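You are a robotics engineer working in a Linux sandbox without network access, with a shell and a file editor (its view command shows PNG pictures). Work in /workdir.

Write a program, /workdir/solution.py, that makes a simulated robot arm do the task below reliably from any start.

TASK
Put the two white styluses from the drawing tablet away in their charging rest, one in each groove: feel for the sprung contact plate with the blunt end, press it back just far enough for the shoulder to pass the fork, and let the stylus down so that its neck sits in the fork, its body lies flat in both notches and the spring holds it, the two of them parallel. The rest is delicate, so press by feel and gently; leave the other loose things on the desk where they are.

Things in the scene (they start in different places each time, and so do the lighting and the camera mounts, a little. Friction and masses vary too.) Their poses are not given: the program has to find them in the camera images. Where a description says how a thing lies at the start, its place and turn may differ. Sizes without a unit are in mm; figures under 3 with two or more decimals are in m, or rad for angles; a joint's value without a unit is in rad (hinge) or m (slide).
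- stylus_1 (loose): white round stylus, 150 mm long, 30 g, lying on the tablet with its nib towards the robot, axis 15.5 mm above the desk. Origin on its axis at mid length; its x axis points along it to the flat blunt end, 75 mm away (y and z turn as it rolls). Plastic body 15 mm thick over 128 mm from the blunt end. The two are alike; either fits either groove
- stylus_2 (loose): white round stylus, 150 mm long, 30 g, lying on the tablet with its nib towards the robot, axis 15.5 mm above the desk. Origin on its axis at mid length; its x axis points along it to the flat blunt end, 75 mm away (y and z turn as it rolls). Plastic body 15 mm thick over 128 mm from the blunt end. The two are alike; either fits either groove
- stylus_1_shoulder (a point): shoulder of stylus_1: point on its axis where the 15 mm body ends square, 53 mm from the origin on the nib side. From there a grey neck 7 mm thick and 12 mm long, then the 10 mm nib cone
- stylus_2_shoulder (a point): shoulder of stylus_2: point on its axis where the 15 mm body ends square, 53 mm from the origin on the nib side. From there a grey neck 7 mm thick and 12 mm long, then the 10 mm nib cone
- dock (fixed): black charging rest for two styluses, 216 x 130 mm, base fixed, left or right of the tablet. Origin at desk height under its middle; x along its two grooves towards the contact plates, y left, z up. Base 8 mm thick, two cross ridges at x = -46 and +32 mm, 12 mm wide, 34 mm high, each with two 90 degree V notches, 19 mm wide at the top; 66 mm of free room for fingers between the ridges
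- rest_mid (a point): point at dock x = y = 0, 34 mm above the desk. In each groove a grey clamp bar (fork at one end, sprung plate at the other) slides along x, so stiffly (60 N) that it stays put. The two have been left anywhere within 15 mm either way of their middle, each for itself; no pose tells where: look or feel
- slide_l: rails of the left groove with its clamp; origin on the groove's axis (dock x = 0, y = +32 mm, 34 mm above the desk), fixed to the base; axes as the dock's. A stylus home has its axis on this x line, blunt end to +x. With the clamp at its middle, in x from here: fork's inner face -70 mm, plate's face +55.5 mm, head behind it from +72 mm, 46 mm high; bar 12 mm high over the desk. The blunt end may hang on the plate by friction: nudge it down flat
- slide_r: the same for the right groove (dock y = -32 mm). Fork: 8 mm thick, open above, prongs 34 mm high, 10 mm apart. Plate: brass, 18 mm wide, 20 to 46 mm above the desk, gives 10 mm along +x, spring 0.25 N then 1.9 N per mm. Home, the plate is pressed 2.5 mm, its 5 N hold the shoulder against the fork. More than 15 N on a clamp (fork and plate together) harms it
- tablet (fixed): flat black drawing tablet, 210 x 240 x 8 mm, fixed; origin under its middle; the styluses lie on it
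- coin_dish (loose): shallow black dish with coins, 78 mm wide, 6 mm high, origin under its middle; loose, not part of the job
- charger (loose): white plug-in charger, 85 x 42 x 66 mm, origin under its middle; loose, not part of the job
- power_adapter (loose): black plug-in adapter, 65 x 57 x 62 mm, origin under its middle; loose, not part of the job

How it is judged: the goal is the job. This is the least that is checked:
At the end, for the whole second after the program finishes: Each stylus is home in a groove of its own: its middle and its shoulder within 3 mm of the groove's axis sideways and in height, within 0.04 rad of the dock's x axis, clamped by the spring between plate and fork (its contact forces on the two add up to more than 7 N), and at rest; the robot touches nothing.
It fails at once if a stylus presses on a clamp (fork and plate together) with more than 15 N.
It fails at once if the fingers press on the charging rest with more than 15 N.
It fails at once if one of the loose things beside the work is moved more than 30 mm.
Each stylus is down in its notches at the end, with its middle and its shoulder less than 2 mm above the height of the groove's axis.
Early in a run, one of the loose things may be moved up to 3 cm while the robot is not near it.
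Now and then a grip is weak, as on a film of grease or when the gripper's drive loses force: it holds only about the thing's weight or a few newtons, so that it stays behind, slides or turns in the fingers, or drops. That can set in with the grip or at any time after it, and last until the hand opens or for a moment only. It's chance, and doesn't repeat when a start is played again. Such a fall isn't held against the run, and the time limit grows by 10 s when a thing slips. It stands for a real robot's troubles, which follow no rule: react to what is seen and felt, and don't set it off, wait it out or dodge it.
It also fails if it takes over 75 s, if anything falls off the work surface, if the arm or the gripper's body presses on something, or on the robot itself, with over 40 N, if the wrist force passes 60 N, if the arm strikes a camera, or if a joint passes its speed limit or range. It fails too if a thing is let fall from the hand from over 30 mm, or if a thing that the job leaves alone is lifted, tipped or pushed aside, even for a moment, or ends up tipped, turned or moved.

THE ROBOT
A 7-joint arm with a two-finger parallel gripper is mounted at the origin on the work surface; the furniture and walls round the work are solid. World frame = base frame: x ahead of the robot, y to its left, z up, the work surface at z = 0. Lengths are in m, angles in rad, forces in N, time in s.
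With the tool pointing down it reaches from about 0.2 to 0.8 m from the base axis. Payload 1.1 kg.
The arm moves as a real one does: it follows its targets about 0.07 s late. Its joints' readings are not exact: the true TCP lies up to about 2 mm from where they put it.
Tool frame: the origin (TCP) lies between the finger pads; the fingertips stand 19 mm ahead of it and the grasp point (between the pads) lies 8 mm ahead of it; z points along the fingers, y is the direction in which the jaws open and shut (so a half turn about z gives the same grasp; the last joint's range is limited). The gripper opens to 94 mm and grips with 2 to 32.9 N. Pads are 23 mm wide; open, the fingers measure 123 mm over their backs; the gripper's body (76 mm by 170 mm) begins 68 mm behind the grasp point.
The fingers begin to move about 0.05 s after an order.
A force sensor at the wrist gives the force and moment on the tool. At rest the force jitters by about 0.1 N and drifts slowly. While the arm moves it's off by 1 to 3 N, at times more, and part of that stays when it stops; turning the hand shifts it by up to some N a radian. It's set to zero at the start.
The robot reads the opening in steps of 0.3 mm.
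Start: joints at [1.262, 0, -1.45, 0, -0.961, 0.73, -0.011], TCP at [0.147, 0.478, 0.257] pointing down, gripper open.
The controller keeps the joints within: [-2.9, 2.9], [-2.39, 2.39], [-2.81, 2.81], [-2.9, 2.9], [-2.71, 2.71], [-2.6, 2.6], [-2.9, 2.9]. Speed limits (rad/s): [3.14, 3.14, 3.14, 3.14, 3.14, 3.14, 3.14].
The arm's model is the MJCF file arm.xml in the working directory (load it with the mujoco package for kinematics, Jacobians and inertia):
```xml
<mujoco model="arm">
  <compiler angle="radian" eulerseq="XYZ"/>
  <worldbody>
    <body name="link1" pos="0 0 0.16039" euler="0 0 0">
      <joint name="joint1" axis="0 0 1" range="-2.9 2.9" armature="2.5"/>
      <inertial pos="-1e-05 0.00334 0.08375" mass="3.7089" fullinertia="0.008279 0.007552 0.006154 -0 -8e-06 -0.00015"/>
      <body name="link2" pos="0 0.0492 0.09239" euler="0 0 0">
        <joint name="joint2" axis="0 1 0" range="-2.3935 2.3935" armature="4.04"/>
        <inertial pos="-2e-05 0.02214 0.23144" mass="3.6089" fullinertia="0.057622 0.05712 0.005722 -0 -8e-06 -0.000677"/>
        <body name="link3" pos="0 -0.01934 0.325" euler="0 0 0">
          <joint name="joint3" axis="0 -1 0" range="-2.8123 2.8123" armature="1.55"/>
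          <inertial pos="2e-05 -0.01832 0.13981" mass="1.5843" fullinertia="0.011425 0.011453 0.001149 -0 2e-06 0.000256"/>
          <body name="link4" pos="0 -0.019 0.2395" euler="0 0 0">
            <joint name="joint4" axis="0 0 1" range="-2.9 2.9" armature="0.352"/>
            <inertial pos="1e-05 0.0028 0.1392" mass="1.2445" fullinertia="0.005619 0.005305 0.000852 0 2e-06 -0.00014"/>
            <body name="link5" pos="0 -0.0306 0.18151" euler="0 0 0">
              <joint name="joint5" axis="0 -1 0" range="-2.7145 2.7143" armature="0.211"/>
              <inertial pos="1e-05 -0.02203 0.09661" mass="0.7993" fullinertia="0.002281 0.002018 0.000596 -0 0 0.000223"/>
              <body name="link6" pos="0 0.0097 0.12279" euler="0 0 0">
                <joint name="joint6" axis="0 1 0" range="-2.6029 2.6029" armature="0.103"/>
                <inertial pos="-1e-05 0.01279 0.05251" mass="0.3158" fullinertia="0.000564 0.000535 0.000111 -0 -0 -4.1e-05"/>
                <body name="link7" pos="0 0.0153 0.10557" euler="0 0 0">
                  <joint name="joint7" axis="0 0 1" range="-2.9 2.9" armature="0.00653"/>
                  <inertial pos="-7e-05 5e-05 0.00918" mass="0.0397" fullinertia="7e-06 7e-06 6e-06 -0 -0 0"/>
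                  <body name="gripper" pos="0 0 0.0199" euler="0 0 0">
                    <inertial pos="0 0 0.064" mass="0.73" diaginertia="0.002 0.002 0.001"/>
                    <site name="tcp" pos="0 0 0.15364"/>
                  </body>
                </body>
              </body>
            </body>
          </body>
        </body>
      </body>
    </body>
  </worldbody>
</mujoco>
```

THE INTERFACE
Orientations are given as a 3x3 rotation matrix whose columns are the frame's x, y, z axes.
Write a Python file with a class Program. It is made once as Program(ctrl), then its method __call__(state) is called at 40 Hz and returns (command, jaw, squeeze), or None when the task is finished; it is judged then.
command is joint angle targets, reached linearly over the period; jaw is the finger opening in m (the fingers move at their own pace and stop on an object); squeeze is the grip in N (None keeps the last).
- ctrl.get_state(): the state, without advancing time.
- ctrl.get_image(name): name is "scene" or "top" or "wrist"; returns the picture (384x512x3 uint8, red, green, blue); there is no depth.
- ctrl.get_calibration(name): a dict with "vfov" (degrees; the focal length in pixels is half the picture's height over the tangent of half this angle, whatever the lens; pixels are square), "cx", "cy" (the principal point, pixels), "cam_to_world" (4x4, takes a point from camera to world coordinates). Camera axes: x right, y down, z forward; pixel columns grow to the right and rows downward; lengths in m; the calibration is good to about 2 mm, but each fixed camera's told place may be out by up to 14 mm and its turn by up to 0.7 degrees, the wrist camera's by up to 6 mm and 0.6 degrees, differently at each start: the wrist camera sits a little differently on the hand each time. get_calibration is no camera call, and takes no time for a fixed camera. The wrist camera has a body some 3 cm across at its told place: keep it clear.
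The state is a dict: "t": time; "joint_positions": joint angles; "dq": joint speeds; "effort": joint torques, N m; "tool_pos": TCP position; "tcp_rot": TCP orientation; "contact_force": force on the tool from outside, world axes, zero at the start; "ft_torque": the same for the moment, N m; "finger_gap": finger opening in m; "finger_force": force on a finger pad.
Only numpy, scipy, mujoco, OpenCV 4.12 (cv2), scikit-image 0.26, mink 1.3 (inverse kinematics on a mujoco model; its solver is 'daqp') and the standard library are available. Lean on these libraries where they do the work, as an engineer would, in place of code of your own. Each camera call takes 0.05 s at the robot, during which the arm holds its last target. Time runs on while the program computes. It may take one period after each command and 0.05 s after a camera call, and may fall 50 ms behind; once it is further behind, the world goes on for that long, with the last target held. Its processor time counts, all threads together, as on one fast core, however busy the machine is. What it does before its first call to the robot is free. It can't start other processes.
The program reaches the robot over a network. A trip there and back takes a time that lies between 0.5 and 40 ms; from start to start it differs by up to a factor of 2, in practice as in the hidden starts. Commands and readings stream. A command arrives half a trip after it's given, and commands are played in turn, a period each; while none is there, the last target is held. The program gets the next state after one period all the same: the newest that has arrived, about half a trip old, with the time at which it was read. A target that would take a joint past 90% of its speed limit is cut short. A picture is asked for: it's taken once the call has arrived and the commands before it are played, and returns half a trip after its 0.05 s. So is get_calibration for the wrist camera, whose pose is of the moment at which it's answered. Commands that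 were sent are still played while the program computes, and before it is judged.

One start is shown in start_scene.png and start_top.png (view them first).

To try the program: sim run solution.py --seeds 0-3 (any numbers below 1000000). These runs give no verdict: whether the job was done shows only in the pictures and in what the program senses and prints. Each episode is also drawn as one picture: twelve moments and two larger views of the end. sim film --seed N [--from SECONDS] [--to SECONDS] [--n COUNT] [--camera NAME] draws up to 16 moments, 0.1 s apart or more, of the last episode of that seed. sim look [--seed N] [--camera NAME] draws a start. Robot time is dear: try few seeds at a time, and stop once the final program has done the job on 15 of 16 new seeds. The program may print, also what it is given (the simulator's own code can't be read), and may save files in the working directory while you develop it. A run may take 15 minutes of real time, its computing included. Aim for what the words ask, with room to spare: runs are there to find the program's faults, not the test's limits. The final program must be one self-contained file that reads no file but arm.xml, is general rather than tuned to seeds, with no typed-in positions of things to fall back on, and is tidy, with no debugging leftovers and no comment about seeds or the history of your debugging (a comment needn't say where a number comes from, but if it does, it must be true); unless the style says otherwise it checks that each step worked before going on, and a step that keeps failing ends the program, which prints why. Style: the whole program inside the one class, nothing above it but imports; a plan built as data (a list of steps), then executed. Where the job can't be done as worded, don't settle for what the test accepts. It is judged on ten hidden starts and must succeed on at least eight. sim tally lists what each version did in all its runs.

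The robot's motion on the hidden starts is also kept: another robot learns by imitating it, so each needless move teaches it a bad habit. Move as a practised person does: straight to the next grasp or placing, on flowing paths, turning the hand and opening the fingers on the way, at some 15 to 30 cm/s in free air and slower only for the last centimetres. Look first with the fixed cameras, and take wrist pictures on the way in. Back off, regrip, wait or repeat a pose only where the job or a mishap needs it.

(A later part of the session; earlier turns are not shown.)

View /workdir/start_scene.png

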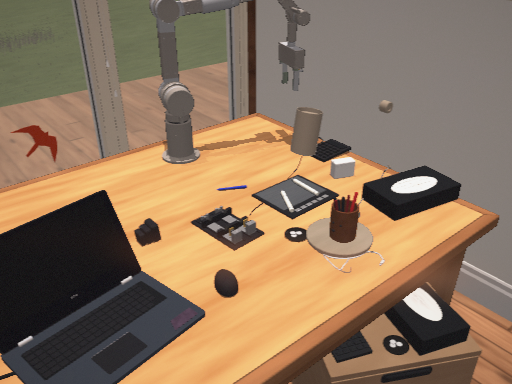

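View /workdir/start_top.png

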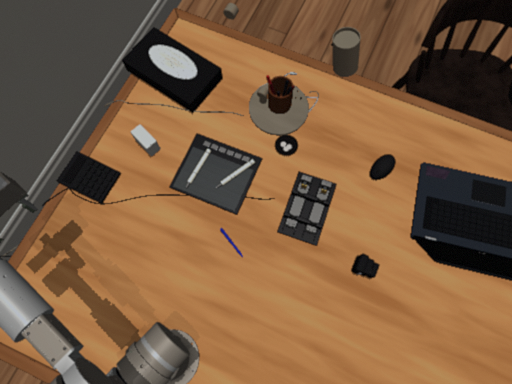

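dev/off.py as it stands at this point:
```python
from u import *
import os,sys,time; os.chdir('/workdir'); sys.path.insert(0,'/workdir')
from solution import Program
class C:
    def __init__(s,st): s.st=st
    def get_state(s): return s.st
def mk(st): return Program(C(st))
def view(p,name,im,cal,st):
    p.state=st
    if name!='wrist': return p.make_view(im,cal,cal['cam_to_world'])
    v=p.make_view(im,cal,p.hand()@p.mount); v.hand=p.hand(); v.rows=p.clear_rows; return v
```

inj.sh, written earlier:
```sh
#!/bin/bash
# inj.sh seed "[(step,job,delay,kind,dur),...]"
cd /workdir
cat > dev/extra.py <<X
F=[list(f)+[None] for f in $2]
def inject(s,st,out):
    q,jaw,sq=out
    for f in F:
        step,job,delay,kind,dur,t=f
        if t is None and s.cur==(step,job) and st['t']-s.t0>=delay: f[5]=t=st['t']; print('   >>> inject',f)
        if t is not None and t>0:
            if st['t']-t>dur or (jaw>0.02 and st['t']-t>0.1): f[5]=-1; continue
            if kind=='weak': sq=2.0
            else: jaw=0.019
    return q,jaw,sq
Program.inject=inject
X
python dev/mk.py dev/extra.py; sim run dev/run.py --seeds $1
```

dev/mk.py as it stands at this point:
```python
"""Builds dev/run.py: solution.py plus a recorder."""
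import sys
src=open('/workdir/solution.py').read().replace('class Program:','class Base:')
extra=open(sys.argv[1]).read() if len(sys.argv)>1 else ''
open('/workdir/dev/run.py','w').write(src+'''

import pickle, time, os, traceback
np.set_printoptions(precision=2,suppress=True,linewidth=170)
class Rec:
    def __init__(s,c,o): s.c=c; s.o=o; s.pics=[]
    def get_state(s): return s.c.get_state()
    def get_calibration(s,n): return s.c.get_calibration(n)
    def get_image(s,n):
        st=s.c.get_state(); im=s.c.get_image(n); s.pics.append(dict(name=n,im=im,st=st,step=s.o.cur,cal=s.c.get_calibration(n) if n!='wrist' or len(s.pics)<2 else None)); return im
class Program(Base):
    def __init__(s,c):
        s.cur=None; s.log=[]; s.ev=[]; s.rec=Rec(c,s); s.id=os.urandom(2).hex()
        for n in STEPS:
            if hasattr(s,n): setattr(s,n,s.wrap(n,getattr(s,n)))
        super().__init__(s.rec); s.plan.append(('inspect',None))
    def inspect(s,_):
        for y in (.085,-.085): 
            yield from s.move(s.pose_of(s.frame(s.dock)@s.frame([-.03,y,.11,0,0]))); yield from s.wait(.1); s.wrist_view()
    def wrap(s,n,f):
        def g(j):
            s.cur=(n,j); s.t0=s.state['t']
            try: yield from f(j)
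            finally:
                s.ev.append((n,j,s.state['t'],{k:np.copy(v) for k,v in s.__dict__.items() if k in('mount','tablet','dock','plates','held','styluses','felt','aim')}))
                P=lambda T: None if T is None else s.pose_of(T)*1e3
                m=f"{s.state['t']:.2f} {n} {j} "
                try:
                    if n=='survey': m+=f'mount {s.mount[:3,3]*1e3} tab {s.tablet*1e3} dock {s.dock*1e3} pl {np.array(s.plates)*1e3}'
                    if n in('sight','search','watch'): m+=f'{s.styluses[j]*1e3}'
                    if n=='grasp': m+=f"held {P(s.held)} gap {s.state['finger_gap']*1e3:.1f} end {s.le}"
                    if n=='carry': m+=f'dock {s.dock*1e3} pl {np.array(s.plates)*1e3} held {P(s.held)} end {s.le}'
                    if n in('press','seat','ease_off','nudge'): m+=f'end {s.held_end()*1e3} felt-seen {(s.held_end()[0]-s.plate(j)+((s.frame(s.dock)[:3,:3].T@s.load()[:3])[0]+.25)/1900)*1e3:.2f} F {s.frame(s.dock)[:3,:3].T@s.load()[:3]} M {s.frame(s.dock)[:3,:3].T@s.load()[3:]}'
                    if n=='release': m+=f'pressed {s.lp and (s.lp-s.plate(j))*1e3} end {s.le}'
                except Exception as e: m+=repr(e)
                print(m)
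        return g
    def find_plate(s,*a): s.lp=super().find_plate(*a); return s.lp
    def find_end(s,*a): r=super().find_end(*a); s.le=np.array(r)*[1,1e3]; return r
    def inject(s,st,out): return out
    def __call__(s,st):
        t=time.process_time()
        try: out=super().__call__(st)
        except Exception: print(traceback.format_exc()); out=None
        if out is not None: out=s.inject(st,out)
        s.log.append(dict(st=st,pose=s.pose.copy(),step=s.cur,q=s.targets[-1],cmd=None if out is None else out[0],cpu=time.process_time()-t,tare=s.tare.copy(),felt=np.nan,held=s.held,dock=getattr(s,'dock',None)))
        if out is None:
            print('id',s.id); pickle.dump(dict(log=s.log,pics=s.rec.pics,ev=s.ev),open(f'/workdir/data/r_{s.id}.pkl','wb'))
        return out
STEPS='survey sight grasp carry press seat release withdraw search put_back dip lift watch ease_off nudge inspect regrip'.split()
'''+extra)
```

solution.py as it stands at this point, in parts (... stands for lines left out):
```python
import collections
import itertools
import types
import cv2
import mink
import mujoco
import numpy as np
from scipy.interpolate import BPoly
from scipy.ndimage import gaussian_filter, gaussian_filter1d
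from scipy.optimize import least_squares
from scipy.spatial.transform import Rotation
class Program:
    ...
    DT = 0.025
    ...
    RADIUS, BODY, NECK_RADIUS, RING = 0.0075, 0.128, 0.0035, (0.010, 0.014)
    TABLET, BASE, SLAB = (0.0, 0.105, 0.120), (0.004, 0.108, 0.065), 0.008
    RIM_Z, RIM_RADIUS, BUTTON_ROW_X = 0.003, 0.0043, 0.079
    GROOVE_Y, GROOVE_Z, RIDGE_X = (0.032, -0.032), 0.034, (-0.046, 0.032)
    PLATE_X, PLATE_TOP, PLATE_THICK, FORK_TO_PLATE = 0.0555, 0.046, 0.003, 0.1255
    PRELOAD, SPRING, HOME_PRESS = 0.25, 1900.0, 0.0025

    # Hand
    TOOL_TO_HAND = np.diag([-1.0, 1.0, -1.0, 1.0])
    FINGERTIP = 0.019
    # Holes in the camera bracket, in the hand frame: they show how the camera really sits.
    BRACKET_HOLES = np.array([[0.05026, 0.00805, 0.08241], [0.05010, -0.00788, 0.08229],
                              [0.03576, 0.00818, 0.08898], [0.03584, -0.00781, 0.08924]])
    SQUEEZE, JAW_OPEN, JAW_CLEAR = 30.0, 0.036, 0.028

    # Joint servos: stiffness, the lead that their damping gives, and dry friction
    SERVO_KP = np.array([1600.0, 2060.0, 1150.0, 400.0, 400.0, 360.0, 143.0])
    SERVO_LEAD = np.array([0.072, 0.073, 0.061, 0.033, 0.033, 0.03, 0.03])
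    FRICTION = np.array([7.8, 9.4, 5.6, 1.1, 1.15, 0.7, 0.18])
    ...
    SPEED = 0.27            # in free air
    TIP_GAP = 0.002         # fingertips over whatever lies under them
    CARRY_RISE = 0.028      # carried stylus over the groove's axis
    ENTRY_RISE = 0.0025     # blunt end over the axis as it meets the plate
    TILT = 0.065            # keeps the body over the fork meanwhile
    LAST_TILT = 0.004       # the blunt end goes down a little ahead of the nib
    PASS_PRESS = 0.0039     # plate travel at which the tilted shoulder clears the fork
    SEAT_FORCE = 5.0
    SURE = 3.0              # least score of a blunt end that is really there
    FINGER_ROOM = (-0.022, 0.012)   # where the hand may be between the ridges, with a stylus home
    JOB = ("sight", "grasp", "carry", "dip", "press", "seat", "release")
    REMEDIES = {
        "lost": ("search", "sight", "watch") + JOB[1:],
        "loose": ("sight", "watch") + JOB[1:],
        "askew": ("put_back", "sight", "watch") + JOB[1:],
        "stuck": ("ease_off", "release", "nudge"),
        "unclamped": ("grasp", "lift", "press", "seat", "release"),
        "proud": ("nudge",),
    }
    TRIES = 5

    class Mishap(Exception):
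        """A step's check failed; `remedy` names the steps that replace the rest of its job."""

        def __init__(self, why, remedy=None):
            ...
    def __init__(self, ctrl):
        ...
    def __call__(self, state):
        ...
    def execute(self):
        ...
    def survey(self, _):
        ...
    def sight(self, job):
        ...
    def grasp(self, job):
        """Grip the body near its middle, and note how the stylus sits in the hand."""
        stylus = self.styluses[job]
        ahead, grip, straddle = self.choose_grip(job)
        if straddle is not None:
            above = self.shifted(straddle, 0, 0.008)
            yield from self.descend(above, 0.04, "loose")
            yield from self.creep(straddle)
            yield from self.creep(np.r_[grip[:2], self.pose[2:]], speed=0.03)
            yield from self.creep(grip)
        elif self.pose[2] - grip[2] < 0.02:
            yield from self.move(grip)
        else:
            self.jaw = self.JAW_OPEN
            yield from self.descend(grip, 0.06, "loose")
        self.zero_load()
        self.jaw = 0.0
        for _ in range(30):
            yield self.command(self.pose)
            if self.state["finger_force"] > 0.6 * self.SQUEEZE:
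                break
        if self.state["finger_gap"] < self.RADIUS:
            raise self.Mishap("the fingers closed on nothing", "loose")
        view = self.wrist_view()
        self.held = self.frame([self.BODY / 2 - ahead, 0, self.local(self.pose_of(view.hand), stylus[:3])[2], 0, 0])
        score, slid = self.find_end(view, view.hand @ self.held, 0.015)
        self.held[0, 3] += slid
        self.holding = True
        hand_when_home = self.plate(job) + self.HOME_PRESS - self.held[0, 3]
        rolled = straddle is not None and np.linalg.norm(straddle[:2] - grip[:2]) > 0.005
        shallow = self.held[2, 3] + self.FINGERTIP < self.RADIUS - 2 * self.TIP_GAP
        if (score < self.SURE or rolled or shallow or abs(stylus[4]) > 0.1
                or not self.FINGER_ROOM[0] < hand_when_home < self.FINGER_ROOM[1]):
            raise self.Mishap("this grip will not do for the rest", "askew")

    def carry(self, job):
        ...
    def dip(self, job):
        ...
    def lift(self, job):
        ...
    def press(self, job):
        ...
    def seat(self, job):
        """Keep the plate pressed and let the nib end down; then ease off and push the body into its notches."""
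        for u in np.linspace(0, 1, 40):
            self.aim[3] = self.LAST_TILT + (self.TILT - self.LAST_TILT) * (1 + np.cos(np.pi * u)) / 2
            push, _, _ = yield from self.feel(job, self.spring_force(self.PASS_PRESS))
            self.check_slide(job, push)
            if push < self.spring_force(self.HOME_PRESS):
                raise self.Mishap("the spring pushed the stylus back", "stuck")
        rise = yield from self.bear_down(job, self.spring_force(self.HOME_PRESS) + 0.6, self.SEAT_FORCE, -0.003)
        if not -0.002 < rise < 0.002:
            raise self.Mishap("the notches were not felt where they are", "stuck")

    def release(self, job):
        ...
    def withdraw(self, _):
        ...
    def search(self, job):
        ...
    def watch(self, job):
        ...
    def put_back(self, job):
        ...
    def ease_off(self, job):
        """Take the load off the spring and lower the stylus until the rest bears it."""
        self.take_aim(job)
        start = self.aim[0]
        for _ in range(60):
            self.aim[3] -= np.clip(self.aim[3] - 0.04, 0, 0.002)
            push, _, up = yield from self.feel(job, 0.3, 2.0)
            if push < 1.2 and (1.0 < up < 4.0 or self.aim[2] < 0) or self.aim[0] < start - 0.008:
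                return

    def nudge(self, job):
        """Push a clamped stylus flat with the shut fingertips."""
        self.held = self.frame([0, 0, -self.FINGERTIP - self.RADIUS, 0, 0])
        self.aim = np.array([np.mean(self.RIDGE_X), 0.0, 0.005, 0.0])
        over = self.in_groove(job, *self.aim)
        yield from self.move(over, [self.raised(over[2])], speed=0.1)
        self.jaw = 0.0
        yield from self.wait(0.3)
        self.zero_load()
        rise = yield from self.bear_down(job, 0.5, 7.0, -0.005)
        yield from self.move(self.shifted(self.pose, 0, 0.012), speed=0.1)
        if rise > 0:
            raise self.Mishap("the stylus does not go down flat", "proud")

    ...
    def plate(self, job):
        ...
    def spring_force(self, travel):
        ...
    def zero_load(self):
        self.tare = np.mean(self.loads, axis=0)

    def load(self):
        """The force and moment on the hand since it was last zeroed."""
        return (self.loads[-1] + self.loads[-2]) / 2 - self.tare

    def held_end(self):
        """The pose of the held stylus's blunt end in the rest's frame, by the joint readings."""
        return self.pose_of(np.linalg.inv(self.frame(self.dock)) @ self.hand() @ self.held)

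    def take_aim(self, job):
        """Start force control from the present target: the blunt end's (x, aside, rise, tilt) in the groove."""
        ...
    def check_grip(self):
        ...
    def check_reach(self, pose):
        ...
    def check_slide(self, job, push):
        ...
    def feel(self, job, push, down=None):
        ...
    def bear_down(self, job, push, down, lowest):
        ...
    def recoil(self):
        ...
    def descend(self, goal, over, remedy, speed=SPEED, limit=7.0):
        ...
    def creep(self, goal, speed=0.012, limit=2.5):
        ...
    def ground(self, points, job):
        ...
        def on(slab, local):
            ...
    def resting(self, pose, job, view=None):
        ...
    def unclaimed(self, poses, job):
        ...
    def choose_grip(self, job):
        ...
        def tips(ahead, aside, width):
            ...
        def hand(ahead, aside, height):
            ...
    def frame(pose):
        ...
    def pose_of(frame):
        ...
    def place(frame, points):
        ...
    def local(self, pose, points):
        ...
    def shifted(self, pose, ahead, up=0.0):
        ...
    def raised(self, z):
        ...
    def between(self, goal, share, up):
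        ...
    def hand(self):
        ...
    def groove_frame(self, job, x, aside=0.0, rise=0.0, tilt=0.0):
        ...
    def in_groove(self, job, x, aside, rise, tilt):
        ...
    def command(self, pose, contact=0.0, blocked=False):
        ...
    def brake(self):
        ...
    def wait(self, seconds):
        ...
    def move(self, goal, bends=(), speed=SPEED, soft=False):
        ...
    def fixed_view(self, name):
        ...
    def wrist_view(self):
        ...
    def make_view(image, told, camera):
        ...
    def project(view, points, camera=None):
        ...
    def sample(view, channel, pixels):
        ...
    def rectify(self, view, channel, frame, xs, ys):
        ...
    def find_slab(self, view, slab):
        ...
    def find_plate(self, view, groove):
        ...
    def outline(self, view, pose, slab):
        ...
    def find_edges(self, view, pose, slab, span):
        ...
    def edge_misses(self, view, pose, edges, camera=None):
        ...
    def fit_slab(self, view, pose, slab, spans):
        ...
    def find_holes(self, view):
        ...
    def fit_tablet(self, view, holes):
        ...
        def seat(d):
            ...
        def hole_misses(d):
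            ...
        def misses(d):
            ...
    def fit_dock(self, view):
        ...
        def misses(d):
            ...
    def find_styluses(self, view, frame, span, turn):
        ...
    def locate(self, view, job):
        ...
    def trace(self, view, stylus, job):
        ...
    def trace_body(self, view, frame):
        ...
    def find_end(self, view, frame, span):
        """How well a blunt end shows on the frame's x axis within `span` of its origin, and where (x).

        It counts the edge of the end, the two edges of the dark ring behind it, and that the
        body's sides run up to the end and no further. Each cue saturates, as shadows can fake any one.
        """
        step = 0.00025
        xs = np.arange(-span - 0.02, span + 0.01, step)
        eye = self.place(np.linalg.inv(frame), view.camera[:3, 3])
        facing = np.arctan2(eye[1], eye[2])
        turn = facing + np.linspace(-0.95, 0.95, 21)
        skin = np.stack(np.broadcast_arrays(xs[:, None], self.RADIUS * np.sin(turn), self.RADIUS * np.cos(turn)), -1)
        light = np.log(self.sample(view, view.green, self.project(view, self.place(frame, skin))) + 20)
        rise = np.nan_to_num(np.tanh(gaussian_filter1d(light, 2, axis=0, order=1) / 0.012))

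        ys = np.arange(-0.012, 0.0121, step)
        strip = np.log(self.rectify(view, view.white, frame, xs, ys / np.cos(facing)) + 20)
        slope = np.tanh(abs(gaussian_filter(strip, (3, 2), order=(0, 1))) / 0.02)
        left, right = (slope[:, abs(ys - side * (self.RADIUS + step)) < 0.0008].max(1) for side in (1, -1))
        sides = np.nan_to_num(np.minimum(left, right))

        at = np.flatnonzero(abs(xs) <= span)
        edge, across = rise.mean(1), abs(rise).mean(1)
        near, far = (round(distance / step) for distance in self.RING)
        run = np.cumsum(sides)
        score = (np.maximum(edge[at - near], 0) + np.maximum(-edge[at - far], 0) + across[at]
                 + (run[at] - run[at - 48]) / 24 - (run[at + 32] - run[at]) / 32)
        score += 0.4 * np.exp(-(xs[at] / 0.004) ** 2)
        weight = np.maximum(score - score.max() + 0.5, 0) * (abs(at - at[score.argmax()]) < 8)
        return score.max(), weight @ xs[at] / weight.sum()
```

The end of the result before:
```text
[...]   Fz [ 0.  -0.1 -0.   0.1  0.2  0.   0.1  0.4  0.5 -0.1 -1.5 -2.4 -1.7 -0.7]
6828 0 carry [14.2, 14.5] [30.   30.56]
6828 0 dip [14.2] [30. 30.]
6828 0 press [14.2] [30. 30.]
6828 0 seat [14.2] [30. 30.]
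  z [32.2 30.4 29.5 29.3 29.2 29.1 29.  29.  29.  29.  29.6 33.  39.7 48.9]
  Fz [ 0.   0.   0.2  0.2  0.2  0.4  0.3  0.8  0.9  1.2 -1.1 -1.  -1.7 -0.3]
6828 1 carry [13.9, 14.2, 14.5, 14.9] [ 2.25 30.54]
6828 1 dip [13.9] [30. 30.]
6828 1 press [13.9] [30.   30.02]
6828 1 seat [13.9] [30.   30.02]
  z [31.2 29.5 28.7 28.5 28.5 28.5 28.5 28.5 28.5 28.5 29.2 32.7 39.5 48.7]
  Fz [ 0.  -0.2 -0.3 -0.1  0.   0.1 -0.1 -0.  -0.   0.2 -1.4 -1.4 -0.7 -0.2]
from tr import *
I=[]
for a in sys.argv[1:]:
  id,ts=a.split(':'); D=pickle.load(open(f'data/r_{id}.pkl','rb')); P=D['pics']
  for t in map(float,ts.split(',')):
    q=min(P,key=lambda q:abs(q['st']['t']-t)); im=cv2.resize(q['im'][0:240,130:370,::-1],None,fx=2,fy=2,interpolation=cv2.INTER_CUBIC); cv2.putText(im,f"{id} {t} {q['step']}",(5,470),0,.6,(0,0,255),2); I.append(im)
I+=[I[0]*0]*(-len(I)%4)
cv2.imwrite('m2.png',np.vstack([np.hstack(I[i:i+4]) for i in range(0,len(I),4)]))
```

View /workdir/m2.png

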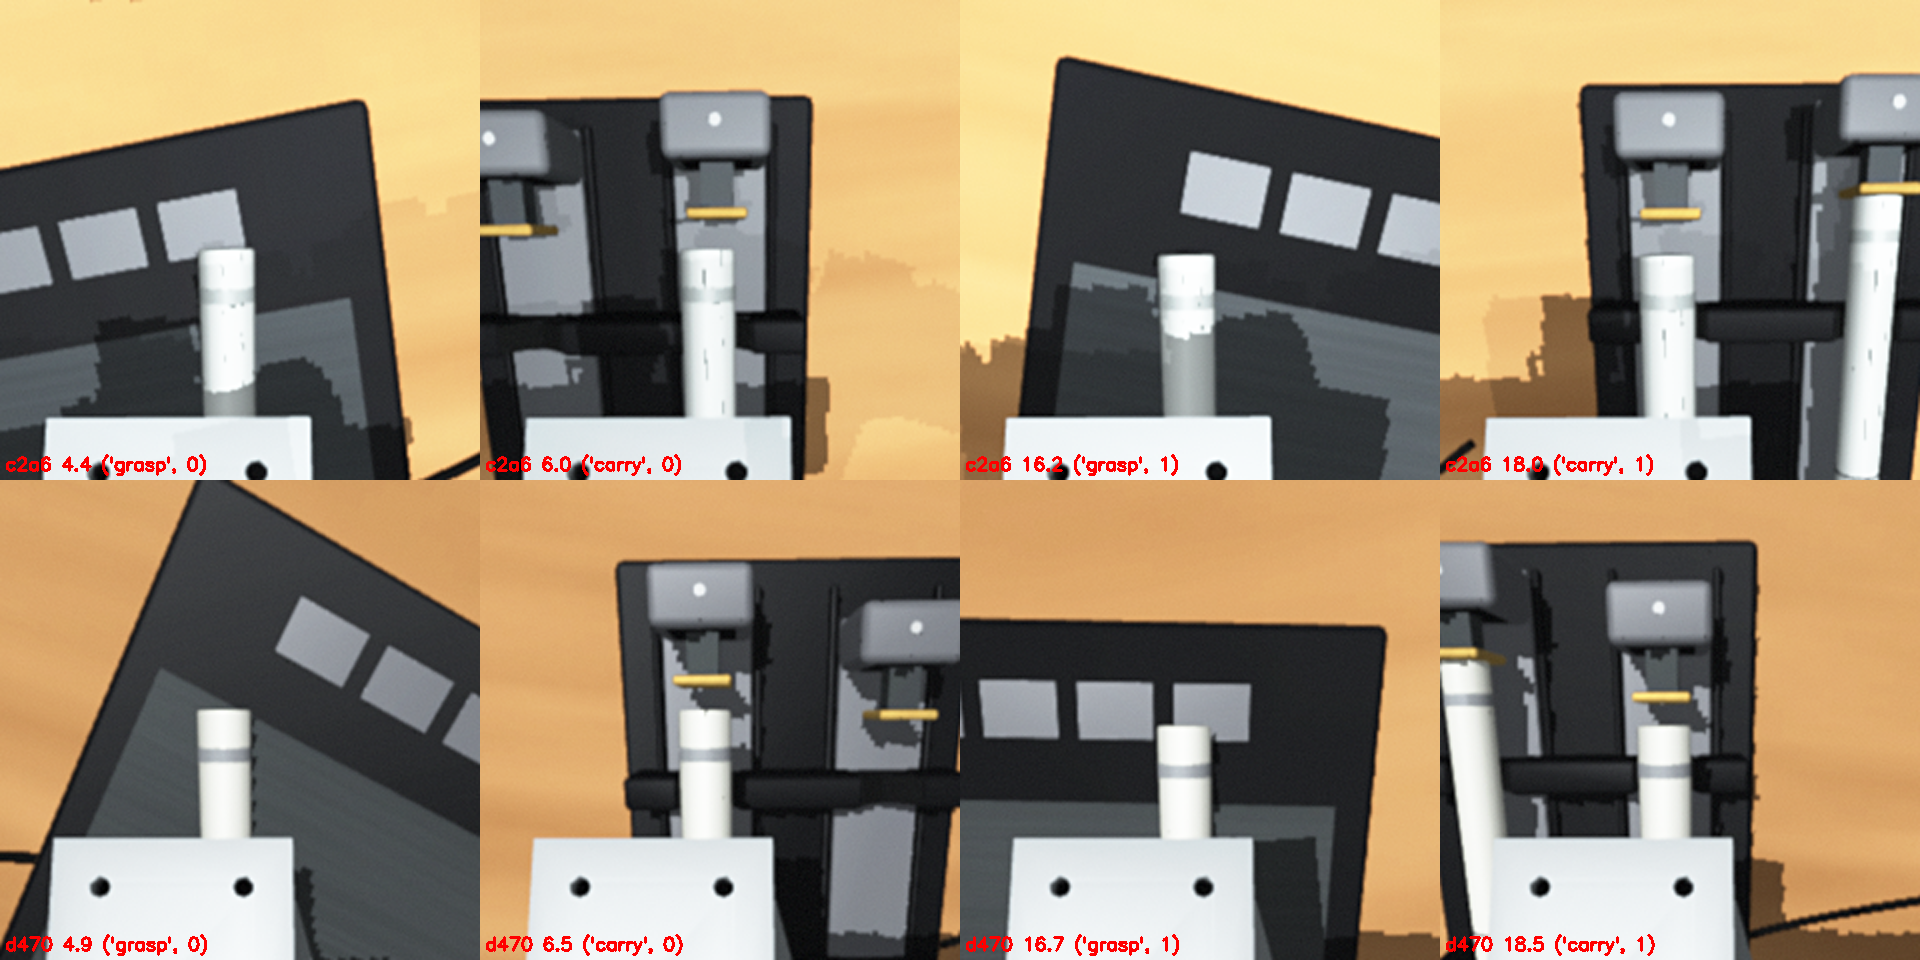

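```bash
cd /workdir/dev; cat > cop.py <<'E'
from off import *
for f in sorted(glob.glob('data/r_*.pkl'),key=os.path.getmtime)[-int(sys.argv[1]):]:
    D=pickle.load(open(f,'rb')); L=D['log']; p=mk(L[0]['st'])
    for e in D['ev']:
        if e[0]!='seat': continue
        l=[x for x in L if e[2]-1.3<x['st']['t']<=e[2]]; out=[]
        for x in l:
            p.state=x['st']; Di=np.linalg.inv(p.frame(x['dock'])); H=Di@p.hand(); S=(H@[0,0,.17354,1])[:3]
            F=Di[:3,:3]@(x['st']['contact_force']-x['tare'][:3]); M=Di[:3,:3]@(x['st']['ft_torque']-x['tare'][3:])
            M0=M+np.cross(S-[0,0,.034],F); E=p.pose_of(H@x['held']); out.append([F[2],-M0[1],E[2]*1e3-34,E[4]*1e3,F[0]])
        out=np.array(out); o=[out[-k-4:len(out)-k].mean(0) for k in (32,24,16,8,0)]
        weak=min(x['st']['finger_force'] for x in L if x['step'] and x['step'][1]==e[1] and x['step'][0] in('carry','dip','press','seat'))
        print(f[7:11],e[1],'ff %4.1f'%weak,' | '.join('F%4.1f c%4.0f z%4.1f p%3.0f'%(a[0],a[1]/max(a[0],1)*1e3,a[2],a[3]) for a in o))
E
python cop.py 22
```

```text
790f 0 ff  0.2 F-1.6 c -72 z 2.2 p  3 | F-0.8 c -63 z 2.1 p -2 | F 1.5 c -55 z 2.1 p -4 | F 4.3 c -20 z 2.1 p -6 | F 8.7 c -11 z 2.0 p -7
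790f 0 ff  0.2 F-1.5 c  20 z 1.8 p 39 | F 0.5 c-154 z 2.7 p 17 | F 3.0 c -72 z 3.5 p  1 | F 5.2 c -58 z 3.8 p -4 | F 7.0 c -47 z 3.8 p -5
790f 0 ff  0.2 F-0.3 c -66 z 2.2 p -3 | F 1.8 c -20 z 1.9 p -5 | F 4.3 c -19 z 1.9 p -6 | F 5.4 c -21 z 1.5 p -7 | F 6.6 c -21 z 1.4 p -7
790f 0 ff  0.2 F 5.7 c -27 z 6.1 p -2 | F 5.1 c -36 z 6.2 p -4 | F 5.0 c -39 z 6.2 p -5 | F 5.8 c -35 z 6.2 p -5 | F 6.9 c -29 z 6.2 p -5
19f4 0 ff 30.0 F-0.5 c -23 z 2.0 p  3 | F 0.6 c  13 z 1.7 p  1 | F 2.4 c  18 z 1.3 p -1 | F 4.9 c   1 z 1.0 p -2 | F 7.4 c  -1 z 0.9 p -2
19f4 1 ff 30.0 F 0.8 c -20 z 1.9 p  0 | F 2.7 c -23 z 1.9 p -2 | F 4.7 c -32 z 1.4 p -2 | F 5.2 c -23 z 1.2 p -2 | F11.7 c -16 z 1.0 p -2
1299 0 ff 30.0 F 1.7 c   8 z 1.6 p  1 | F 1.8 c  16 z 0.9 p  0 | F 2.7 c -11 z 0.2 p  0 | F 5.4 c -11 z 0.1 p  0 | F11.1 c -15 z-0.1 p  0
1299 1 ff 30.0 F 1.1 c -34 z 1.9 p  1 | F 1.8 c  -1 z 1.3 p  1 | F 1.7 c -13 z 0.3 p  1 | F 3.1 c -22 z-0.1 p  0 | F 8.3 c -17 z-0.4 p  1
d1d1 0 ff 30.0 F 0.5 c  15 z 1.8 p  1 | F 1.2 c  56 z 1.2 p  0 | F 1.2 c  19 z 0.3 p  0 | F 2.2 c  17 z-0.5 p  1 | F 7.0 c   4 z-0.9 p  1
d1d1 1 ff 30.0 F 0.8 c  20 z 1.7 p  1 | F 1.2 c -17 z 0.8 p  1 | F 3.2 c -28 z 0.3 p  0 | F 5.1 c -23 z 0.1 p -0 | F11.2 c -12 z-0.1 p  0
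5203 0 ff 30.0 F 2.0 c  18 z 1.5 p  0 | F 1.5 c  10 z 0.5 p  0 | F 2.5 c  -3 z-0.0 p -0 | F 5.2 c  -9 z-0.1 p -0 | F 7.1 c -11 z-0.2 p -0
5203 1 ff 30.0 F-0.1 c -34 z 1.9 p  1 | F 1.6 c  28 z 1.2 p  0 | F 1.7 c  -4 z 0.1 p  0 | F 3.1 c -14 z-0.2 p  0 | F 8.8 c  -9 z-0.5 p  0
eb86 0 ff 30.0 F-0.5 c -52 z 1.9 p  2 | F 0.8 c -37 z 1.5 p  0 | F 1.2 c -18 z 0.7 p  0 | F 3.6 c -25 z-0.0 p -0 | F 5.7 c -20 z-0.1 p -0
eb86 1 ff 30.0 F-0.0 c -47 z 2.2 p  2 | F 1.1 c  47 z 1.8 p  1 | F 1.2 c   3 z 1.1 p -0 | F 3.3 c  -5 z 0.4 p  0 | F 5.6 c   4 z 0.2 p -0
1865 0 ff 30.0 F-0.3 c -43 z 2.2 p  4 | F 1.0 c -29 z 1.8 p  2 | F 1.9 c  -5 z 1.3 p  1 | F 1.9 c  12 z 0.3 p  1 | F 5.5 c  -5 z 0.0 p  0
660d 0 ff 22.5 F 0.3 c  21 z 1.7 p  2 | F 1.5 c  52 z 1.1 p  1 | F 2.1 c   3 z 0.3 p  0 | F 3.4 c  -3 z 0.1 p  0 | F 8.5 c  -8 z-0.1 p  0
660d 0 ff 22.5 F 3.9 c -52 z 2.6 p 68 | F 3.4 c -62 z 2.1 p 69 | F 3.6 c -61 z 2.2 p 65 | F 2.9 c -71 z 2.1 p 56 | F 2.8 c-108 z 4.4 p 35
660d 0 ff 22.5 F 1.2 c  86 z 1.7 p 69 | F 1.2 c  82 z 1.7 p 69 | F 1.6 c 109 z 1.5 p 67 | F 1.0 c  39 z 1.8 p 52 | F-0.2 c -25 z 2.2 p 28
60bf 0 ff 30.0 F-1.2 c -68 z 2.3 p  6 | F-0.5 c -39 z 2.1 p  3 | F 0.7 c  14 z 1.7 p  2 | F 1.8 c   6 z 0.8 p  1 | F 6.4 c  -2 z 0.5 p  1
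60bf 1 ff 30.0 F 0.4 c -17 z 2.1 p  2 | F 1.4 c  24 z 1.6 p  1 | F 1.5 c  42 z 0.7 p  1 | F 3.5 c   0 z 0.2 p  1 | F 5.5 c  -4 z 0.1 p  1
be59 0 ff 30.0 F 0.4 c  17 z 1.8 p  2 | F 1.0 c  11 z 1.1 p  1 | F 1.7 c  17 z 0.2 p  0 | F 3.5 c -14 z-0.1 p  0 | F 9.4 c -10 z-0.3 p  0
be59 1 ff 30.0 F 0.5 c -48 z 2.0 p  2 | F 1.6 c  22 z 1.5 p  1 | F 1.8 c  10 z 0.6 p  1 | F 3.6 c -27 z 0.3 p  1 | F 5.5 c -22 z 0.3 p  0
844e 0 ff 30.0 F 0.6 c -42 z 2.0 p  2 | F 2.0 c   1 z 1.6 p  0 | F 1.8 c  18 z 0.8 p  0 | F 3.8 c -11 z 0.2 p -0 | F 5.5 c  -7 z 0.1 p -0
844e 1 ff 30.0 F 0.7 c -51 z 2.1 p  1 | F 2.0 c  15 z 1.7 p  0 | F 1.9 c -15 z 0.9 p -0 | F 2.9 c -28 z 0.5 p -0 | F 8.2 c -16 z 0.2 p -0
14a9 0 ff  2.0 F 0.3 c -37 z 2.2 p  4 | F 1.7 c -17 z 1.8 p  2 | F 1.7 c -21 z 1.2 p  1 | F 3.6 c -25 z 0.7 p  0 | F 5.6 c -15 z 0.6 p -0
14a9 1 ff  0.0 F-0.9 c -69 z 2.1 p  4 | F 0.6 c -18 z 1.7 p  2 | F 1.2 c  27 z 1.1 p  0 | F 3.0 c  -9 z 0.4 p -1 | F 5.6 c  -9 z 0.3 p -1
d21c 0 ff  0.0 F-0.1 c  -8 z 2.4 p  3 | F 0.9 c -15 z 2.0 p  2 | F 1.7 c  -3 z 1.2 p  1 | F 3.2 c -17 z 0.7 p  0 | F 5.6 c -17 z 0.5 p -0
d21c 1 ff  2.0 F 0.9 c 112 z 1.5 p 69 | F 0.7 c 159 z 1.5 p 70 | F 0.7 c 159 z 1.5 p 70 | F-0.1 c 106 z 1.5 p 61 | F-0.7 c -15 z 2.5 p 38
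d21c 1 ff  2.0 F-0.5 c -39 z 2.3 p  3 | F 0.8 c  43 z 1.9 p  2 | F 1.6 c   2 z 1.3 p  1 | F 3.7 c  -7 z 0.9 p -0 | F 5.7 c  -8 z 0.7 p -1
789b 0 ff  0.0 F 1.5 c  12 z 1.7 p  2 | F 1.3 c -37 z 0.9 p  1 | F 1.9 c -26 z 0.3 p  1 | F 3.2 c -21 z 0.0 p  1 | F 6.0 c -23 z-0.1 p  0
789b 1 ff  0.0 F 0.8 c  20 z 1.5 p  1 | F 2.1 c -30 z 0.9 p  0 | F 3.5 c -19 z 0.5 p  0 | F 4.4 c -30 z 0.3 p -0 | F 5.8 c -26 z 0.2 p -0
f0ce 0 ff  2.0 F 0.2 c -27 z 3.5 p -4 | F 2.3 c -13 z 1.1 p -2 | F 2.9 c   2 z-0.9 p -0 | F 2.6 c   9 z-2.0 p  3 | F 2.0 c -20 z-2.9 p  5
f0ce 1 ff  0.0 F 1.4 c  28 z 1.1 p  1 | F 1.5 c  25 z 0.3 p  1 | F 1.5 c  53 z-0.4 p  1 | F 3.4 c  34 z-1.2 p  1 | F 5.3 c  30 z-1.7 p  2
1696 0 ff  0.0 F 0.6 c  86 z 1.5 p 70 | F 1.0 c 112 z 1.5 p 70 | F 1.2 c  86 z 1.3 p 66 | F 0.7 c  41 z 1.6 p 49 | F 0.3 c -43 z 2.5 p 24
1696 1 ff  0.0 F-1.1 c  -8 z 2.1 p  2 | F 0.1 c -25 z 1.7 p  0 | F 0.8 c   5 z 0.9 p -1 | F 2.5 c -21 z-0.2 p -1 | F 5.6 c -13 z-0.3 p -1
9486 0 ff 30.0 F-0.6 c  13 z 2.1 p  4 | F 0.5 c   1 z 1.8 p  1 | F 1.5 c  11 z 1.3 p -0 | F 1.9 c  11 z 0.3 p -0 | F 5.5 c  -4 z 0.1 p -0
9486 1 ff 30.0 F-0.1 c -29 z 1.8 p  1 | F 1.3 c  24 z 1.2 p -0 | F 1.5 c  -8 z 0.1 p -0 | F 3.7 c -14 z-0.1 p -0 | F 5.8 c -13 z-0.2 p -1
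6828 0 ff 30.0 F 0.3 c -11 z 2.1 p  2 | F 1.7 c  41 z 1.6 p  1 | F 1.5 c  -1 z 0.7 p  1 | F 2.4 c -16 z 0.3 p  1 | F 7.7 c -12 z-0.0 p  1
6828 1 ff  2.3 F-0.3 c -27 z 1.8 p 44 | F 0.2 c -97 z 2.1 p 23 | F 2.2 c -57 z 2.8 p  8 | F 3.7 c -52 z 3.1 p  2 | F 5.4 c -37 z 3.2 p  0
d470 0 ff  2.3 F 0.5 c -31 z 2.4 p 15 | F 1.0 c -24 z 2.8 p  4 | F 1.7 c -11 z 2.6 p  2 | F 3.4 c  10 z 2.4 p  0 | F 5.6 c  11 z 2.2 p -0
d470 1 ff 30.0 F-0.5 c -52 z 2.4 p  4 | F 0.6 c -26 z 2.1 p  1 | F 1.7 c  -4 z 1.6 p  0 | F 3.3 c -17 z 1.0 p -0 | F 5.6 c -12 z 0.9 p -1
c2a6 0 ff  2.4 F 1.4 c -25 z 2.5 p 13 | F 2.1 c  -4 z 2.8 p  4 | F 3.1 c   5 z 2.8 p  0 | F 4.0 c   7 z 2.7 p -1 | F 5.5 c  16 z 2.5 p -1
c2a6 1 ff 17.9 F 1.1 c  21 z 1.7 p  1 | F 1.4 c -14 z 1.0 p  0 | F 1.2 c -23 z 0.0 p  0 | F 3.0 c  -4 z-0.3 p  0 | F 8.1 c  -2 z-0.5 p  0
```

```bash
cd /workdir; python - <<'E'
s=open('solution.py').read()
def R(a,b):
    global s
    assert s.count(a)==1,a
    s=s.replace(a,b)
R("""        if not -0.002 < rise < 0.002:
            raise self.Mishap("the notches were not felt where they are", "stuck")
""","""        if rise > 0.0045:
            raise self.Mishap("the body rides on the fork", "stuck")
        if abs(rise) > 0.0015 or abs(self.load_centre() - np.mean(self.RIDGE_X)) > 0.026:
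            raise self.Mishap("the stylus was not felt to lie in both notches", "uneven")
""")
R("""        "proud": ("nudge",),
""","""        "uneven": ("release", "nudge"),
        "proud": ("nudge",),
""")
R("""        start = self.aim[0]
        for _ in range(60):
            self.aim[3] -= np.clip(self.aim[3] - 0.04, 0, 0.002)
            push, _, up = yield from self.feel(job, 0.3, 2.0)
""","""        start, push = self.aim[0], self.spring_force(self.HOME_PRESS)
        for _ in range(80):
            self.aim[3] -= np.clip(self.aim[3] - 0.04, 0, 0.002)
            # Slowly, as the shoulder may be behind the fork already and must not be pulled against it.
            push, _, up = yield from self.feel(job, max(push - 1.4, 0.3), 2.0)
""")
R("""    def held_end(self):""","""    def load_centre(self):
        \"\"\"The x in the rest's frame at which the upward force on the stylus acts.\"\"\"
        force, moment = (np.mean(self.loads, axis=0) - self.tare).reshape(2, 3) @ self.frame(self.dock)[:3, :3]
        sensor = self.local(self.dock, self.place(self.hand(), np.array([0, 0, self.SENSOR]))) - [0, 0, self.GROOVE_Z]
        return -(moment + np.cross(sensor, force))[1] / max(force[2], 1.0)

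    def held_end(self):""")
R("    FINGERTIP = 0.019\n","    FINGERTIP, SENSOR = 0.019, 0.1735       # ahead of the TCP, and behind it\n")
R("""            if self.state["finger_force"] > 0.6 * self.SQUEEZE:
                break
        if self.state["finger_gap"] < self.RADIUS:
            raise self.Mishap("the fingers closed on nothing", "loose")
""","""            if self.state["finger_gap"] < self.RADIUS:
                raise self.Mishap("the fingers closed on nothing", "loose")
            if self.state["finger_gap"] < 2.1 * self.RADIUS and self.state["finger_force"] > 1.5:
                break
        else:
            raise self.Mishap("the fingers do not close on the body", "loose")
""")
R("        if rise > 0:\n","        if rise > -0.0005:\n")
R("""        \"\"\"Push a clamped stylus flat with the shut fingertips.\"\"\"
""","""        \"\"\"Push a clamped stylus flat with the shut fingertips; they sink some 2 mm over a flat one's top.\"\"\"
""")
R("""        skin = np.stack(np.broadcast_arrays(xs[:, None], self.RADIUS * np.sin(turn), self.RADIUS * np.cos(turn)), -1)
""","""        skin = np.stack(np.broadcast_arrays(xs[:, None], self.RADIUS * np.sin(turn), self.RADIUS * np.cos(turn)), -1)
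""")
open('solution.py','w').write(s)
m=open('dev/mk.py').read()
m=m.replace(""" M {s.frame(s.dock)[:3,:3].T@s.load()[3:]}'""",""" cop {s.load_centre()*1e3:.0f}'""")
m=m.replace("""                print(m)""","""                ff=[l['st']['finger_force'] for l in s.log if l['step']==(n,j) and l['st']['t']>s.t0]
                if n in('carry','dip','press','seat') and ff and min(ff)<28: m+=f'  WEAK {min(ff):.1f}'
                print(m)""")
open('dev/mk.py','w').write(m)
E
awk 'length>120{print FILENAME": "FNR": "$0}' solution.py; python dev/mk.py; sim run dev/run.py --seeds 104-107 | grep -vE ' (sight|dip|withdraw|inspect) [01N][a-z]* *(\[.*)?$'
```

```text
solution.py: 871:         columns = np.arange(-170, 171) + 240 + np.round(slopes[:, None] * (xs - xs.mean()) / step).astype(int)[..., None]
seed 104: ran (24.78 s, 0.59 s of it while the program computed)
  peaks (forces smoothed over 0.04 s; joint_speed as a share of its limit): {'wrist_N': 11.71, 'joint_speed': 0.28}
  printed:
    3.58 survey None mount [ 74.73 -10.19 132.61] tab [ 550.37 -182.93    0.59  115.97    0.  ] dock [542.36 154.18   0.59 -74.43   0.  ] pl [56.99 53.66]
    5.28 grasp 0 held [ 64.06   0.   -13.74   0.     0.  ] gap 14.5 end [ 5.09 -0.53]
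    7.06 carry 0 dock [542.92 157.54   0.53 -78.14   0.  ] pl [57.05 53.66] held [ 64.06   0.   -13.74   0.     0.  ] end [ 5.15 -0.04]
    8.86 press 0 end [60.43 31.62 35.54 -0.08 69.92] felt-seen -0.42 F [-7.46  0.46  0.37] cop 127
    10.96 seat 0 end [59.9  32.26 33.76  0.62  0.7 ] felt-seen -0.65 F [-6.88 -0.78  9.89] cop -8
    11.16 release 0 pressed 2.589851731261292 end [3.41 2.23]
    14.43 grasp 1 held [ 62.92   0.   -13.34   0.     0.  ] gap 14.5 end [ 4.82 -0.34]
    16.38 carry 1 dock [542.87 157.53   0.29 -77.49   0.  ] pl [57.05 53.53] held [ 62.92   0.   -13.34   0.     0.  ] end [5.2  0.02]  WEAK 20.5
    17.30 dip 1   WEAK 20.5
    18.38 press 1 end [ 59.18 -32.25  35.73  -0.07  69.24] felt-seen 1.99 F [-7.21  0.12  0.57] cop 144  WEAK 20.5
    20.23 seat 1 end [ 59.06 -31.82  34.7    0.27  -0.5 ] felt-seen 2.58 F [-5.85 -1.15  6.25] cop -12
    20.43 release 1 pressed 2.7096349173577616 end [4.37 2.13]
    id ce48
seed 105: ran (24.11 s, 0.29 s of it while the program computed)
  peaks (forces smoothed over 0.04 s; joint_speed as a share of its limit): {'wrist_N': 8.89, 'joint_speed': 0.24}
  printed:
    3.36 survey None mount [ 70.3   -3.04 132.45] tab [ 524.54 -151.67   -0.28   71.14    0.  ] dock [ 539.63  177.27   -0.28 -206.56    0.  ] pl [59.51 66.88]
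    4.88 grasp 0 held [ 65.11   0.   -13.63   0.     0.  ] gap 14.5 end [ 4.12 -0.5 ]
    6.65 carry 0 dock [ 534.44  177.55   -0.37 -192.44    0.  ] pl [58.44 66.88] held [ 65.11   0.   -13.63   0.     0.  ] end [ 4.56 -0.41]
    8.43 press 0 end [61.88 31.6  35.63  0.2  69.65] felt-seen -0.21 F [-7.18 -0.05  0.16] cop 129
    10.40 seat 0 end [61.54 32.39 33.98  0.67  0.36] felt-seen 0.23 F [-5.71 -1.31  5.96] cop -6
    10.60 release 0 pressed 2.4368720060510483 end [4.4  2.27]
    13.80 grasp 1 held [ 68.48   0.   -13.33   0.     0.  ] gap 14.5 end [ 4.97 -0.07]
    15.72 carry 1 dock [ 534.11  177.54   -0.44 -190.84    0.  ] pl [58.44 66.1 ] held [ 68.48   0.   -13.33   0.     0.  ] end [4.62 0.48]
    17.48 press 1 end [ 69.33 -32.35  35.54   0.12  69.88] felt-seen -0.53 F [-7.4   0.01  0.79] cop 134
    19.55 seat 1 end [ 68.84 -31.79  34.     0.39   0.35] felt-seen -0.26 F [-5.95 -1.34  6.38] cop -4
    19.75 release 1 pressed 2.5313192197068264 end [3.62 2.59]
    id 278e
seed 106: ran (24.33 s, 0.53 s of it while the program computed)
  peaks (forces smoothed over 0.04 s; joint_speed as a share of its limit): {'wrist_N': 8.62, 'joint_speed': 0.23}
  printed:
    3.88 survey None mount [ 70.92  -6.52 131.45] tab [ 617.67 -228.28   -0.79  -13.66    0.  ] dock [ 610.79   76.17   -0.79 -186.81    0.  ] pl [41.68 59.02]
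    5.51 grasp 0 held [ 57.56   0.   -13.76   0.     0.  ] gap 14.5 end [ 5.13 -0.91]
    7.17 carry 0 dock [ 607.92   76.49   -1.01 -183.93    0.  ] pl [42.01 59.02] held [ 57.56   0.   -13.76   0.     0.  ] end [ 4.39 -0.16]
    8.97 press 0 end [45.31 31.71 35.55  0.02 70.08] felt-seen -0.36 F [-7.19  0.47  0.5 ] cop 95
    10.79 seat 0 end [45.71 32.09 35.2   0.04 -1.21] felt-seen 0.79 F [-5.77 -1.84  6.1 ] cop -29
    10.99 release 0 pressed 2.441950999721554 end [4.05 1.8 ]
    14.13 grasp 1 held [ 64.95   0.   -13.3    0.     0.  ] gap 14.5 end [ 4.47 -0.45]
    15.96 carry 1 dock [ 607.74   76.72   -0.03 -184.49    0.  ] pl [42.01 59.43] held [ 64.95   0.   -13.3    0.     0.  ] end [ 4.59 -0.19]
    17.78 press 1 end [ 63.19 -32.37  35.47  -0.1   69.95] felt-seen -0.01 F [-7.4   0.46  1.22] cop 47
    19.78 seat 1 end [ 62.97 -31.85  34.55   0.49  -0.6 ] felt-seen 0.93 F [-5.21 -1.33  5.91] cop -18
    19.98 release 1 pressed 2.7193952158777663 end [4.06 2.18]
    id 81fb
seed 107: ran (23.89 s, 0.28 s of it while the program computed)
  peaks (forces smoothed over 0.04 s; joint_speed as a share of its limit): {'wrist_N': 8.67, 'joint_speed': 0.27}
  printed:
    3.41 survey None mount [ 71.92  -6.17 135.35] tab [ 548.9  -130.66   -0.68  -89.48    0.  ] dock [565.22 178.46  -0.68  14.25   0.  ] pl [66.74 57.44]
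    5.01 grasp 0 held [ 67.87   0.   -13.75   0.     0.  ] gap 14.5 end [ 4.4  -0.63]
    6.72 carry 0 dock [564.54 180.87  -0.45  22.66   0.  ] pl [66.39 57.44] held [ 67.87   0.   -13.75   0.     0.  ] end [ 4.15 -0.18]
    8.52 press 0 end [70.   31.7  35.49  0.02 70.12] felt-seen -0.10 F [-7.28  0.63  0.72] cop 109
    10.42 seat 0 end [69.88 32.17 34.35  0.29 -0.52] felt-seen 0.59 F [-5.75 -1.22  6.25] cop -3
    10.62 release 0 pressed 2.685075018710445 end [4.05 2.56]
    13.77 grasp 1 held [ 64.44   0.   -13.35   0.     0.  ] gap 14.5 end [ 4.36 -0.34]
    15.64 carry 1 dock [564.26 180.9   -0.1   22.06   0.  ] pl [66.39 56.87] held [ 64.44   0.   -13.35   0.     0.  ] end [ 4.7  -0.21]
    17.47 press 1 end [ 60.61 -32.4   35.39  -0.4   70.55] felt-seen 0.05 F [-7.25  0.41  0.6 ] cop 83
    19.34 seat 1 end [ 60.51 -31.78  34.15   0.57  -0.56] felt-seen 0.65 F [-5.93 -1.51  6.08] cop -19
    19.54 release 1 pressed 2.766400696845743 end [4.17 2.69]
    id 41c5
seed 104 drawn, picture: /workdir/pics/film_35_104.png
seed 105 drawn, picture: /workdir/pics/film_35_105.png
seed 106 drawn, picture: /workdir/pics/film_35_106.png
seed 107 drawn, picture: /workdir/pics/film_35_107.png
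4 run
```

```bash
cd /workdir; python - <<'E'
s=open('solution.py').read()
def R(a,b):
    global s
    assert s.count(a)==1,a
    s=s.replace(a,b)
R("Push a clamped stylus flat with the shut fingertips; they sink some 2 mm over a flat one's top.","Push a clamped stylus flat with the shut fingertips, which then read some 2 mm below its top.")
R("""        columns = np.arange(-170, 171) + 240 + np.round(slopes[:, None] * (xs - xs.mean()) / step).astype(int)[..., None]
""","""        shear = np.round(slopes[:, None] * (xs - xs.mean()) / step).astype(int)
        columns = 240 + np.arange(-170, 171) + shear[..., None]
""")
open('solution.py','w').write(s)
E
dev/inj.sh 15 "[('carry',0,0.5,'open',0.03),('press',1,0.6,'weak',0.7)]" | grep -vE ' (dip|withdraw|inspect) [01N][a-z]* *(\[.*)?$'; dev/inj.sh 16 "[('carry',0,1.45,'open',0.3),('carry',1,1.5,'open',0.3)]"| grep -vE ' (dip|withdraw|inspect) [01N][a-z]* *(\[.*)?$'
```

```text
seed 15: ran (33.9 s, 0.72 s of it while the program computed)
  peaks (forces smoothed over 0.04 s; joint_speed as a share of its limit): {'wrist_N': 10.06, 'joint_speed': 0.23}
  printed:
    3.38 survey None mount [ 69.5  -12.72 130.16] tab [ 567.29 -127.74   -0.51  137.12    0.  ] dock [541.23 216.52  -0.51  79.69   0.  ] pl [67.66 54.51]
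    3.38 sight 0 [580.21 -64.68  14.99  93.62   0.  ]
    4.97 grasp 0 held [ 69.07   0.   -13.7    0.     0.  ] gap 14.5 end [4.28 0.21]
       >>> inject ['carry', 0, 0.5, 'open', 0.03, 5.475]
    5.67 carry 0 dock [541.23 216.52  -0.51  79.69   0.  ] pl [67.66 54.51] held [ 69.07   0.   -13.7    0.     0.  ] end [4.28 0.21]  WEAK 0.0
    'carry' failed: the stylus slipped out of the fingers
    6.75 search 0 [555.17  85.     6.99 221.84   0.  ]
    8.11 sight 0 [555.76  84.75   6.99 231.76   0.  ]
    8.36 watch 0 [555.59  84.55   6.99 230.24   0.  ]
    9.43 grasp 0 held [ 68.9    0.   -13.56   0.     0.  ] gap 14.5 end [4.23 0.03]
    10.72 carry 0 dock [540.87 216.23  -0.77  81.02   0.  ] pl [66.25 54.51] held [ 68.9    0.   -13.56   0.     0.  ] end [4.7  0.03]
    12.49 press 0 end [69.62 31.7  35.61 -0.   69.7 ] felt-seen -0.29 F [-7.22  0.49  0.78] cop 135
    14.72 seat 0 end [69.05 32.22 32.48  0.39  0.76] felt-seen -0.03 F [-5.62 -0.85  5.87] cop 37
    'seat' failed: the stylus was not felt to lie in both notches
    14.92 release 0 pressed 2.571075139891674 end [4.23 2.37]
    17.87 nudge 0 end [-6.21 31.62 45.16 -1.32 -0.64] felt-seen -72.45 F [-0.23  0.31 -0.24] cop 21
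    19.94 sight 1 [ 577.53 -184.39   14.99  187.95    0.  ]
    21.02 grasp 1 held [ 64.4    0.   -13.11   0.     0.  ] gap 14.5 end [4.5 0.8]
    22.99 carry 1 dock [540.81 216.27  -0.3   80.48   0.  ] pl [66.25 53.41] held [ 64.4    0.   -13.11   0.     0.  ] end [ 4.11 -0.42]
       >>> inject ['press', 1, 0.6, 'weak', 0.7, 24.4917]
    24.74 press 1 end [ 59.31 -32.04  36.26  -0.29  66.11] felt-seen 4.06 F [-3.76  0.52 -0.34] cop -8  WEAK 2.0
    'press' failed: the stylus slides in the fingers
    25.24 ease_off 1 end [ 59.41 -32.08  35.55   0.78  37.33] felt-seen 5.66 F [-0.9  -0.78  1.48] cop -70
    25.44 release 1 pressed 0.7364445223958447 end [4.33 0.42]
    'release' failed: the spring does not hold the stylus
    26.34 grasp 1 held [ 63.49   0.   -13.09   0.     0.  ] gap 15.5 end [4.4  0.32]
    26.80 lift 1 
    27.48 press 1 end [ 57.16 -32.25  35.65  -0.08  69.43] felt-seen -0.05 F [-7.49 -0.5   1.05] cop 153
    29.35 seat 1 end [ 57.1  -31.85  34.63   0.31  -0.86] felt-seen 0.88 F [-5.59 -1.39  5.79] cop -9
    29.55 release 1 pressed 2.7679977182038797 end [4.15 2.19]
    id 7866
seed 15 drawn, picture: /workdir/pics/film_36_15.png
1 run
seed 16: ran (41.43 s, 1.43 s of it while the program computed)
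  peaks (forces smoothed over 0.04 s; joint_speed as a share of its limit): {'wrist_N': 11.86, 'joint_speed': 0.22}
  printed:
    3.92 survey None mount [ 74.21  -9.06 130.47] tab [ 592.72 -227.22   -0.53 -133.3     0.  ] dock [ 574.08  118.51   -0.53 -136.19    0.  ] pl [65.7 65.9]
    3.92 sight 0 [ 607.8  -179.15   14.97 -263.44    0.  ]
    5.56 grasp 0 held [ 68.03   0.   -13.53   0.     0.  ] gap 14.5 end [ 5.26 -0.05]
       >>> inject ['carry', 0, 1.45, 'open', 0.3, 7.0167]
    7.39 carry 0 dock [ 573.09  119.01   -0.18 -131.21    0.  ] pl [65.7 65.9] held [ 68.03   0.   -13.53   0.     0.  ] end [3.05 7.76]  WEAK 0.0
    'carry' failed: the stylus has shifted in the fingers
    7.49 put_back 0 
    'put_back' failed: the stylus slipped out of the fingers
    8.19 sight 0 [ 576.08  151.03   35.82 -135.04   59.93]
    8.50 watch 0 [ 576.04  151.02   35.85 -135.18   59.93]
    9.69 grasp 0 held [ 67.7   0.  -13.3   0.    0. ] gap 14.5 end [ 4.35 -0.38]
    10.44 carry 0 dock [ 573.08  119.01   -0.15 -131.19    0.  ] pl [65.13 65.9 ] held [ 67.7   0.  -13.3   0.    0. ] end [ 4.59 -0.08]
    12.22 press 0 end [68.42 31.69 35.5  -0.03 70.08] felt-seen -0.38 F [-7.24  0.61  0.45] cop 160
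    14.22 seat 0 end [68.31 32.16 33.88  0.1   0.41] felt-seen 0.07 F [-6.14 -1.11  6.34] cop -3
    14.42 release 0 pressed 2.54504196995127 end [4.27 2.47]
    16.62 sight 1 [ 604.18 -293.87   14.97 -593.12    0.  ]
    17.77 grasp 1 held [ 68.03   0.   -13.39   0.     0.  ] gap 14.5 end [ 5.19 -0.13]
       >>> inject ['carry', 1, 1.5, 'open', 0.3, 19.275]
    19.73 carry 1 dock [ 573.08  119.01   -0.15 -131.19    0.  ] pl [65.13 65.9 ] held [ 68.03   0.   -13.39   0.     0.  ] end [ 5.19 -0.13]  WEAK 0.0
    'carry' failed: the stylus slipped out of the fingers
    20.43 sight 1 [ 567.19   49.22   35.91 -146.53   39.98]
    21.59 watch 1 [ 568.54   45.44    6.97 -139.66    0.  ]
    23.70 grasp 1 held [ 67.79   0.   -22.76   0.     0.  ] gap 12.3 end [ 4.89 -0.38]
    'grasp' failed: this grip will not do for the rest
    26.68 put_back 1 
    27.38 sight 1 [ 591.66 -156.47   14.97 -151.34    0.  ]
    27.69 watch 1 [ 591.65 -156.53   14.97 -149.22    0.  ]
    28.82 grasp 1 held [ 68.21   0.   -13.3    0.     0.  ] gap 14.5 end [5.13 0.05]
    30.35 carry 1 dock [ 572.93  118.96   -0.34 -129.43    0.  ] pl [65.13 65.19] held [ 68.21   0.   -13.3    0.     0.  ] end [3.94 0.26]  WEAK 1.4
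    32.12 press 1 end [ 68.51 -32.04  35.69   0.18  69.43] felt-seen -0.50 F [-7.5   1.19  3.15] cop 54
    33.75 seat 1 end [ 68.57 -31.94  38.3    0.03   0.55] felt-seen -0.19 F [-7.04 -0.5   5.3 ] cop 4
    'seat' failed: the stylus was not felt to lie in both notches
    33.95 release 1 pressed 2.4716724661818095 end [4.41 2.47]
    37.15 nudge 1 end [ -5.3  -32.09  43.45  -0.63  -0.68] felt-seen -70.23 F [ 0.26 -0.19  0.09] cop -32
    id eaf6
seed 16 drawn, picture: /workdir/pics/film_37_16.png
1 run
```

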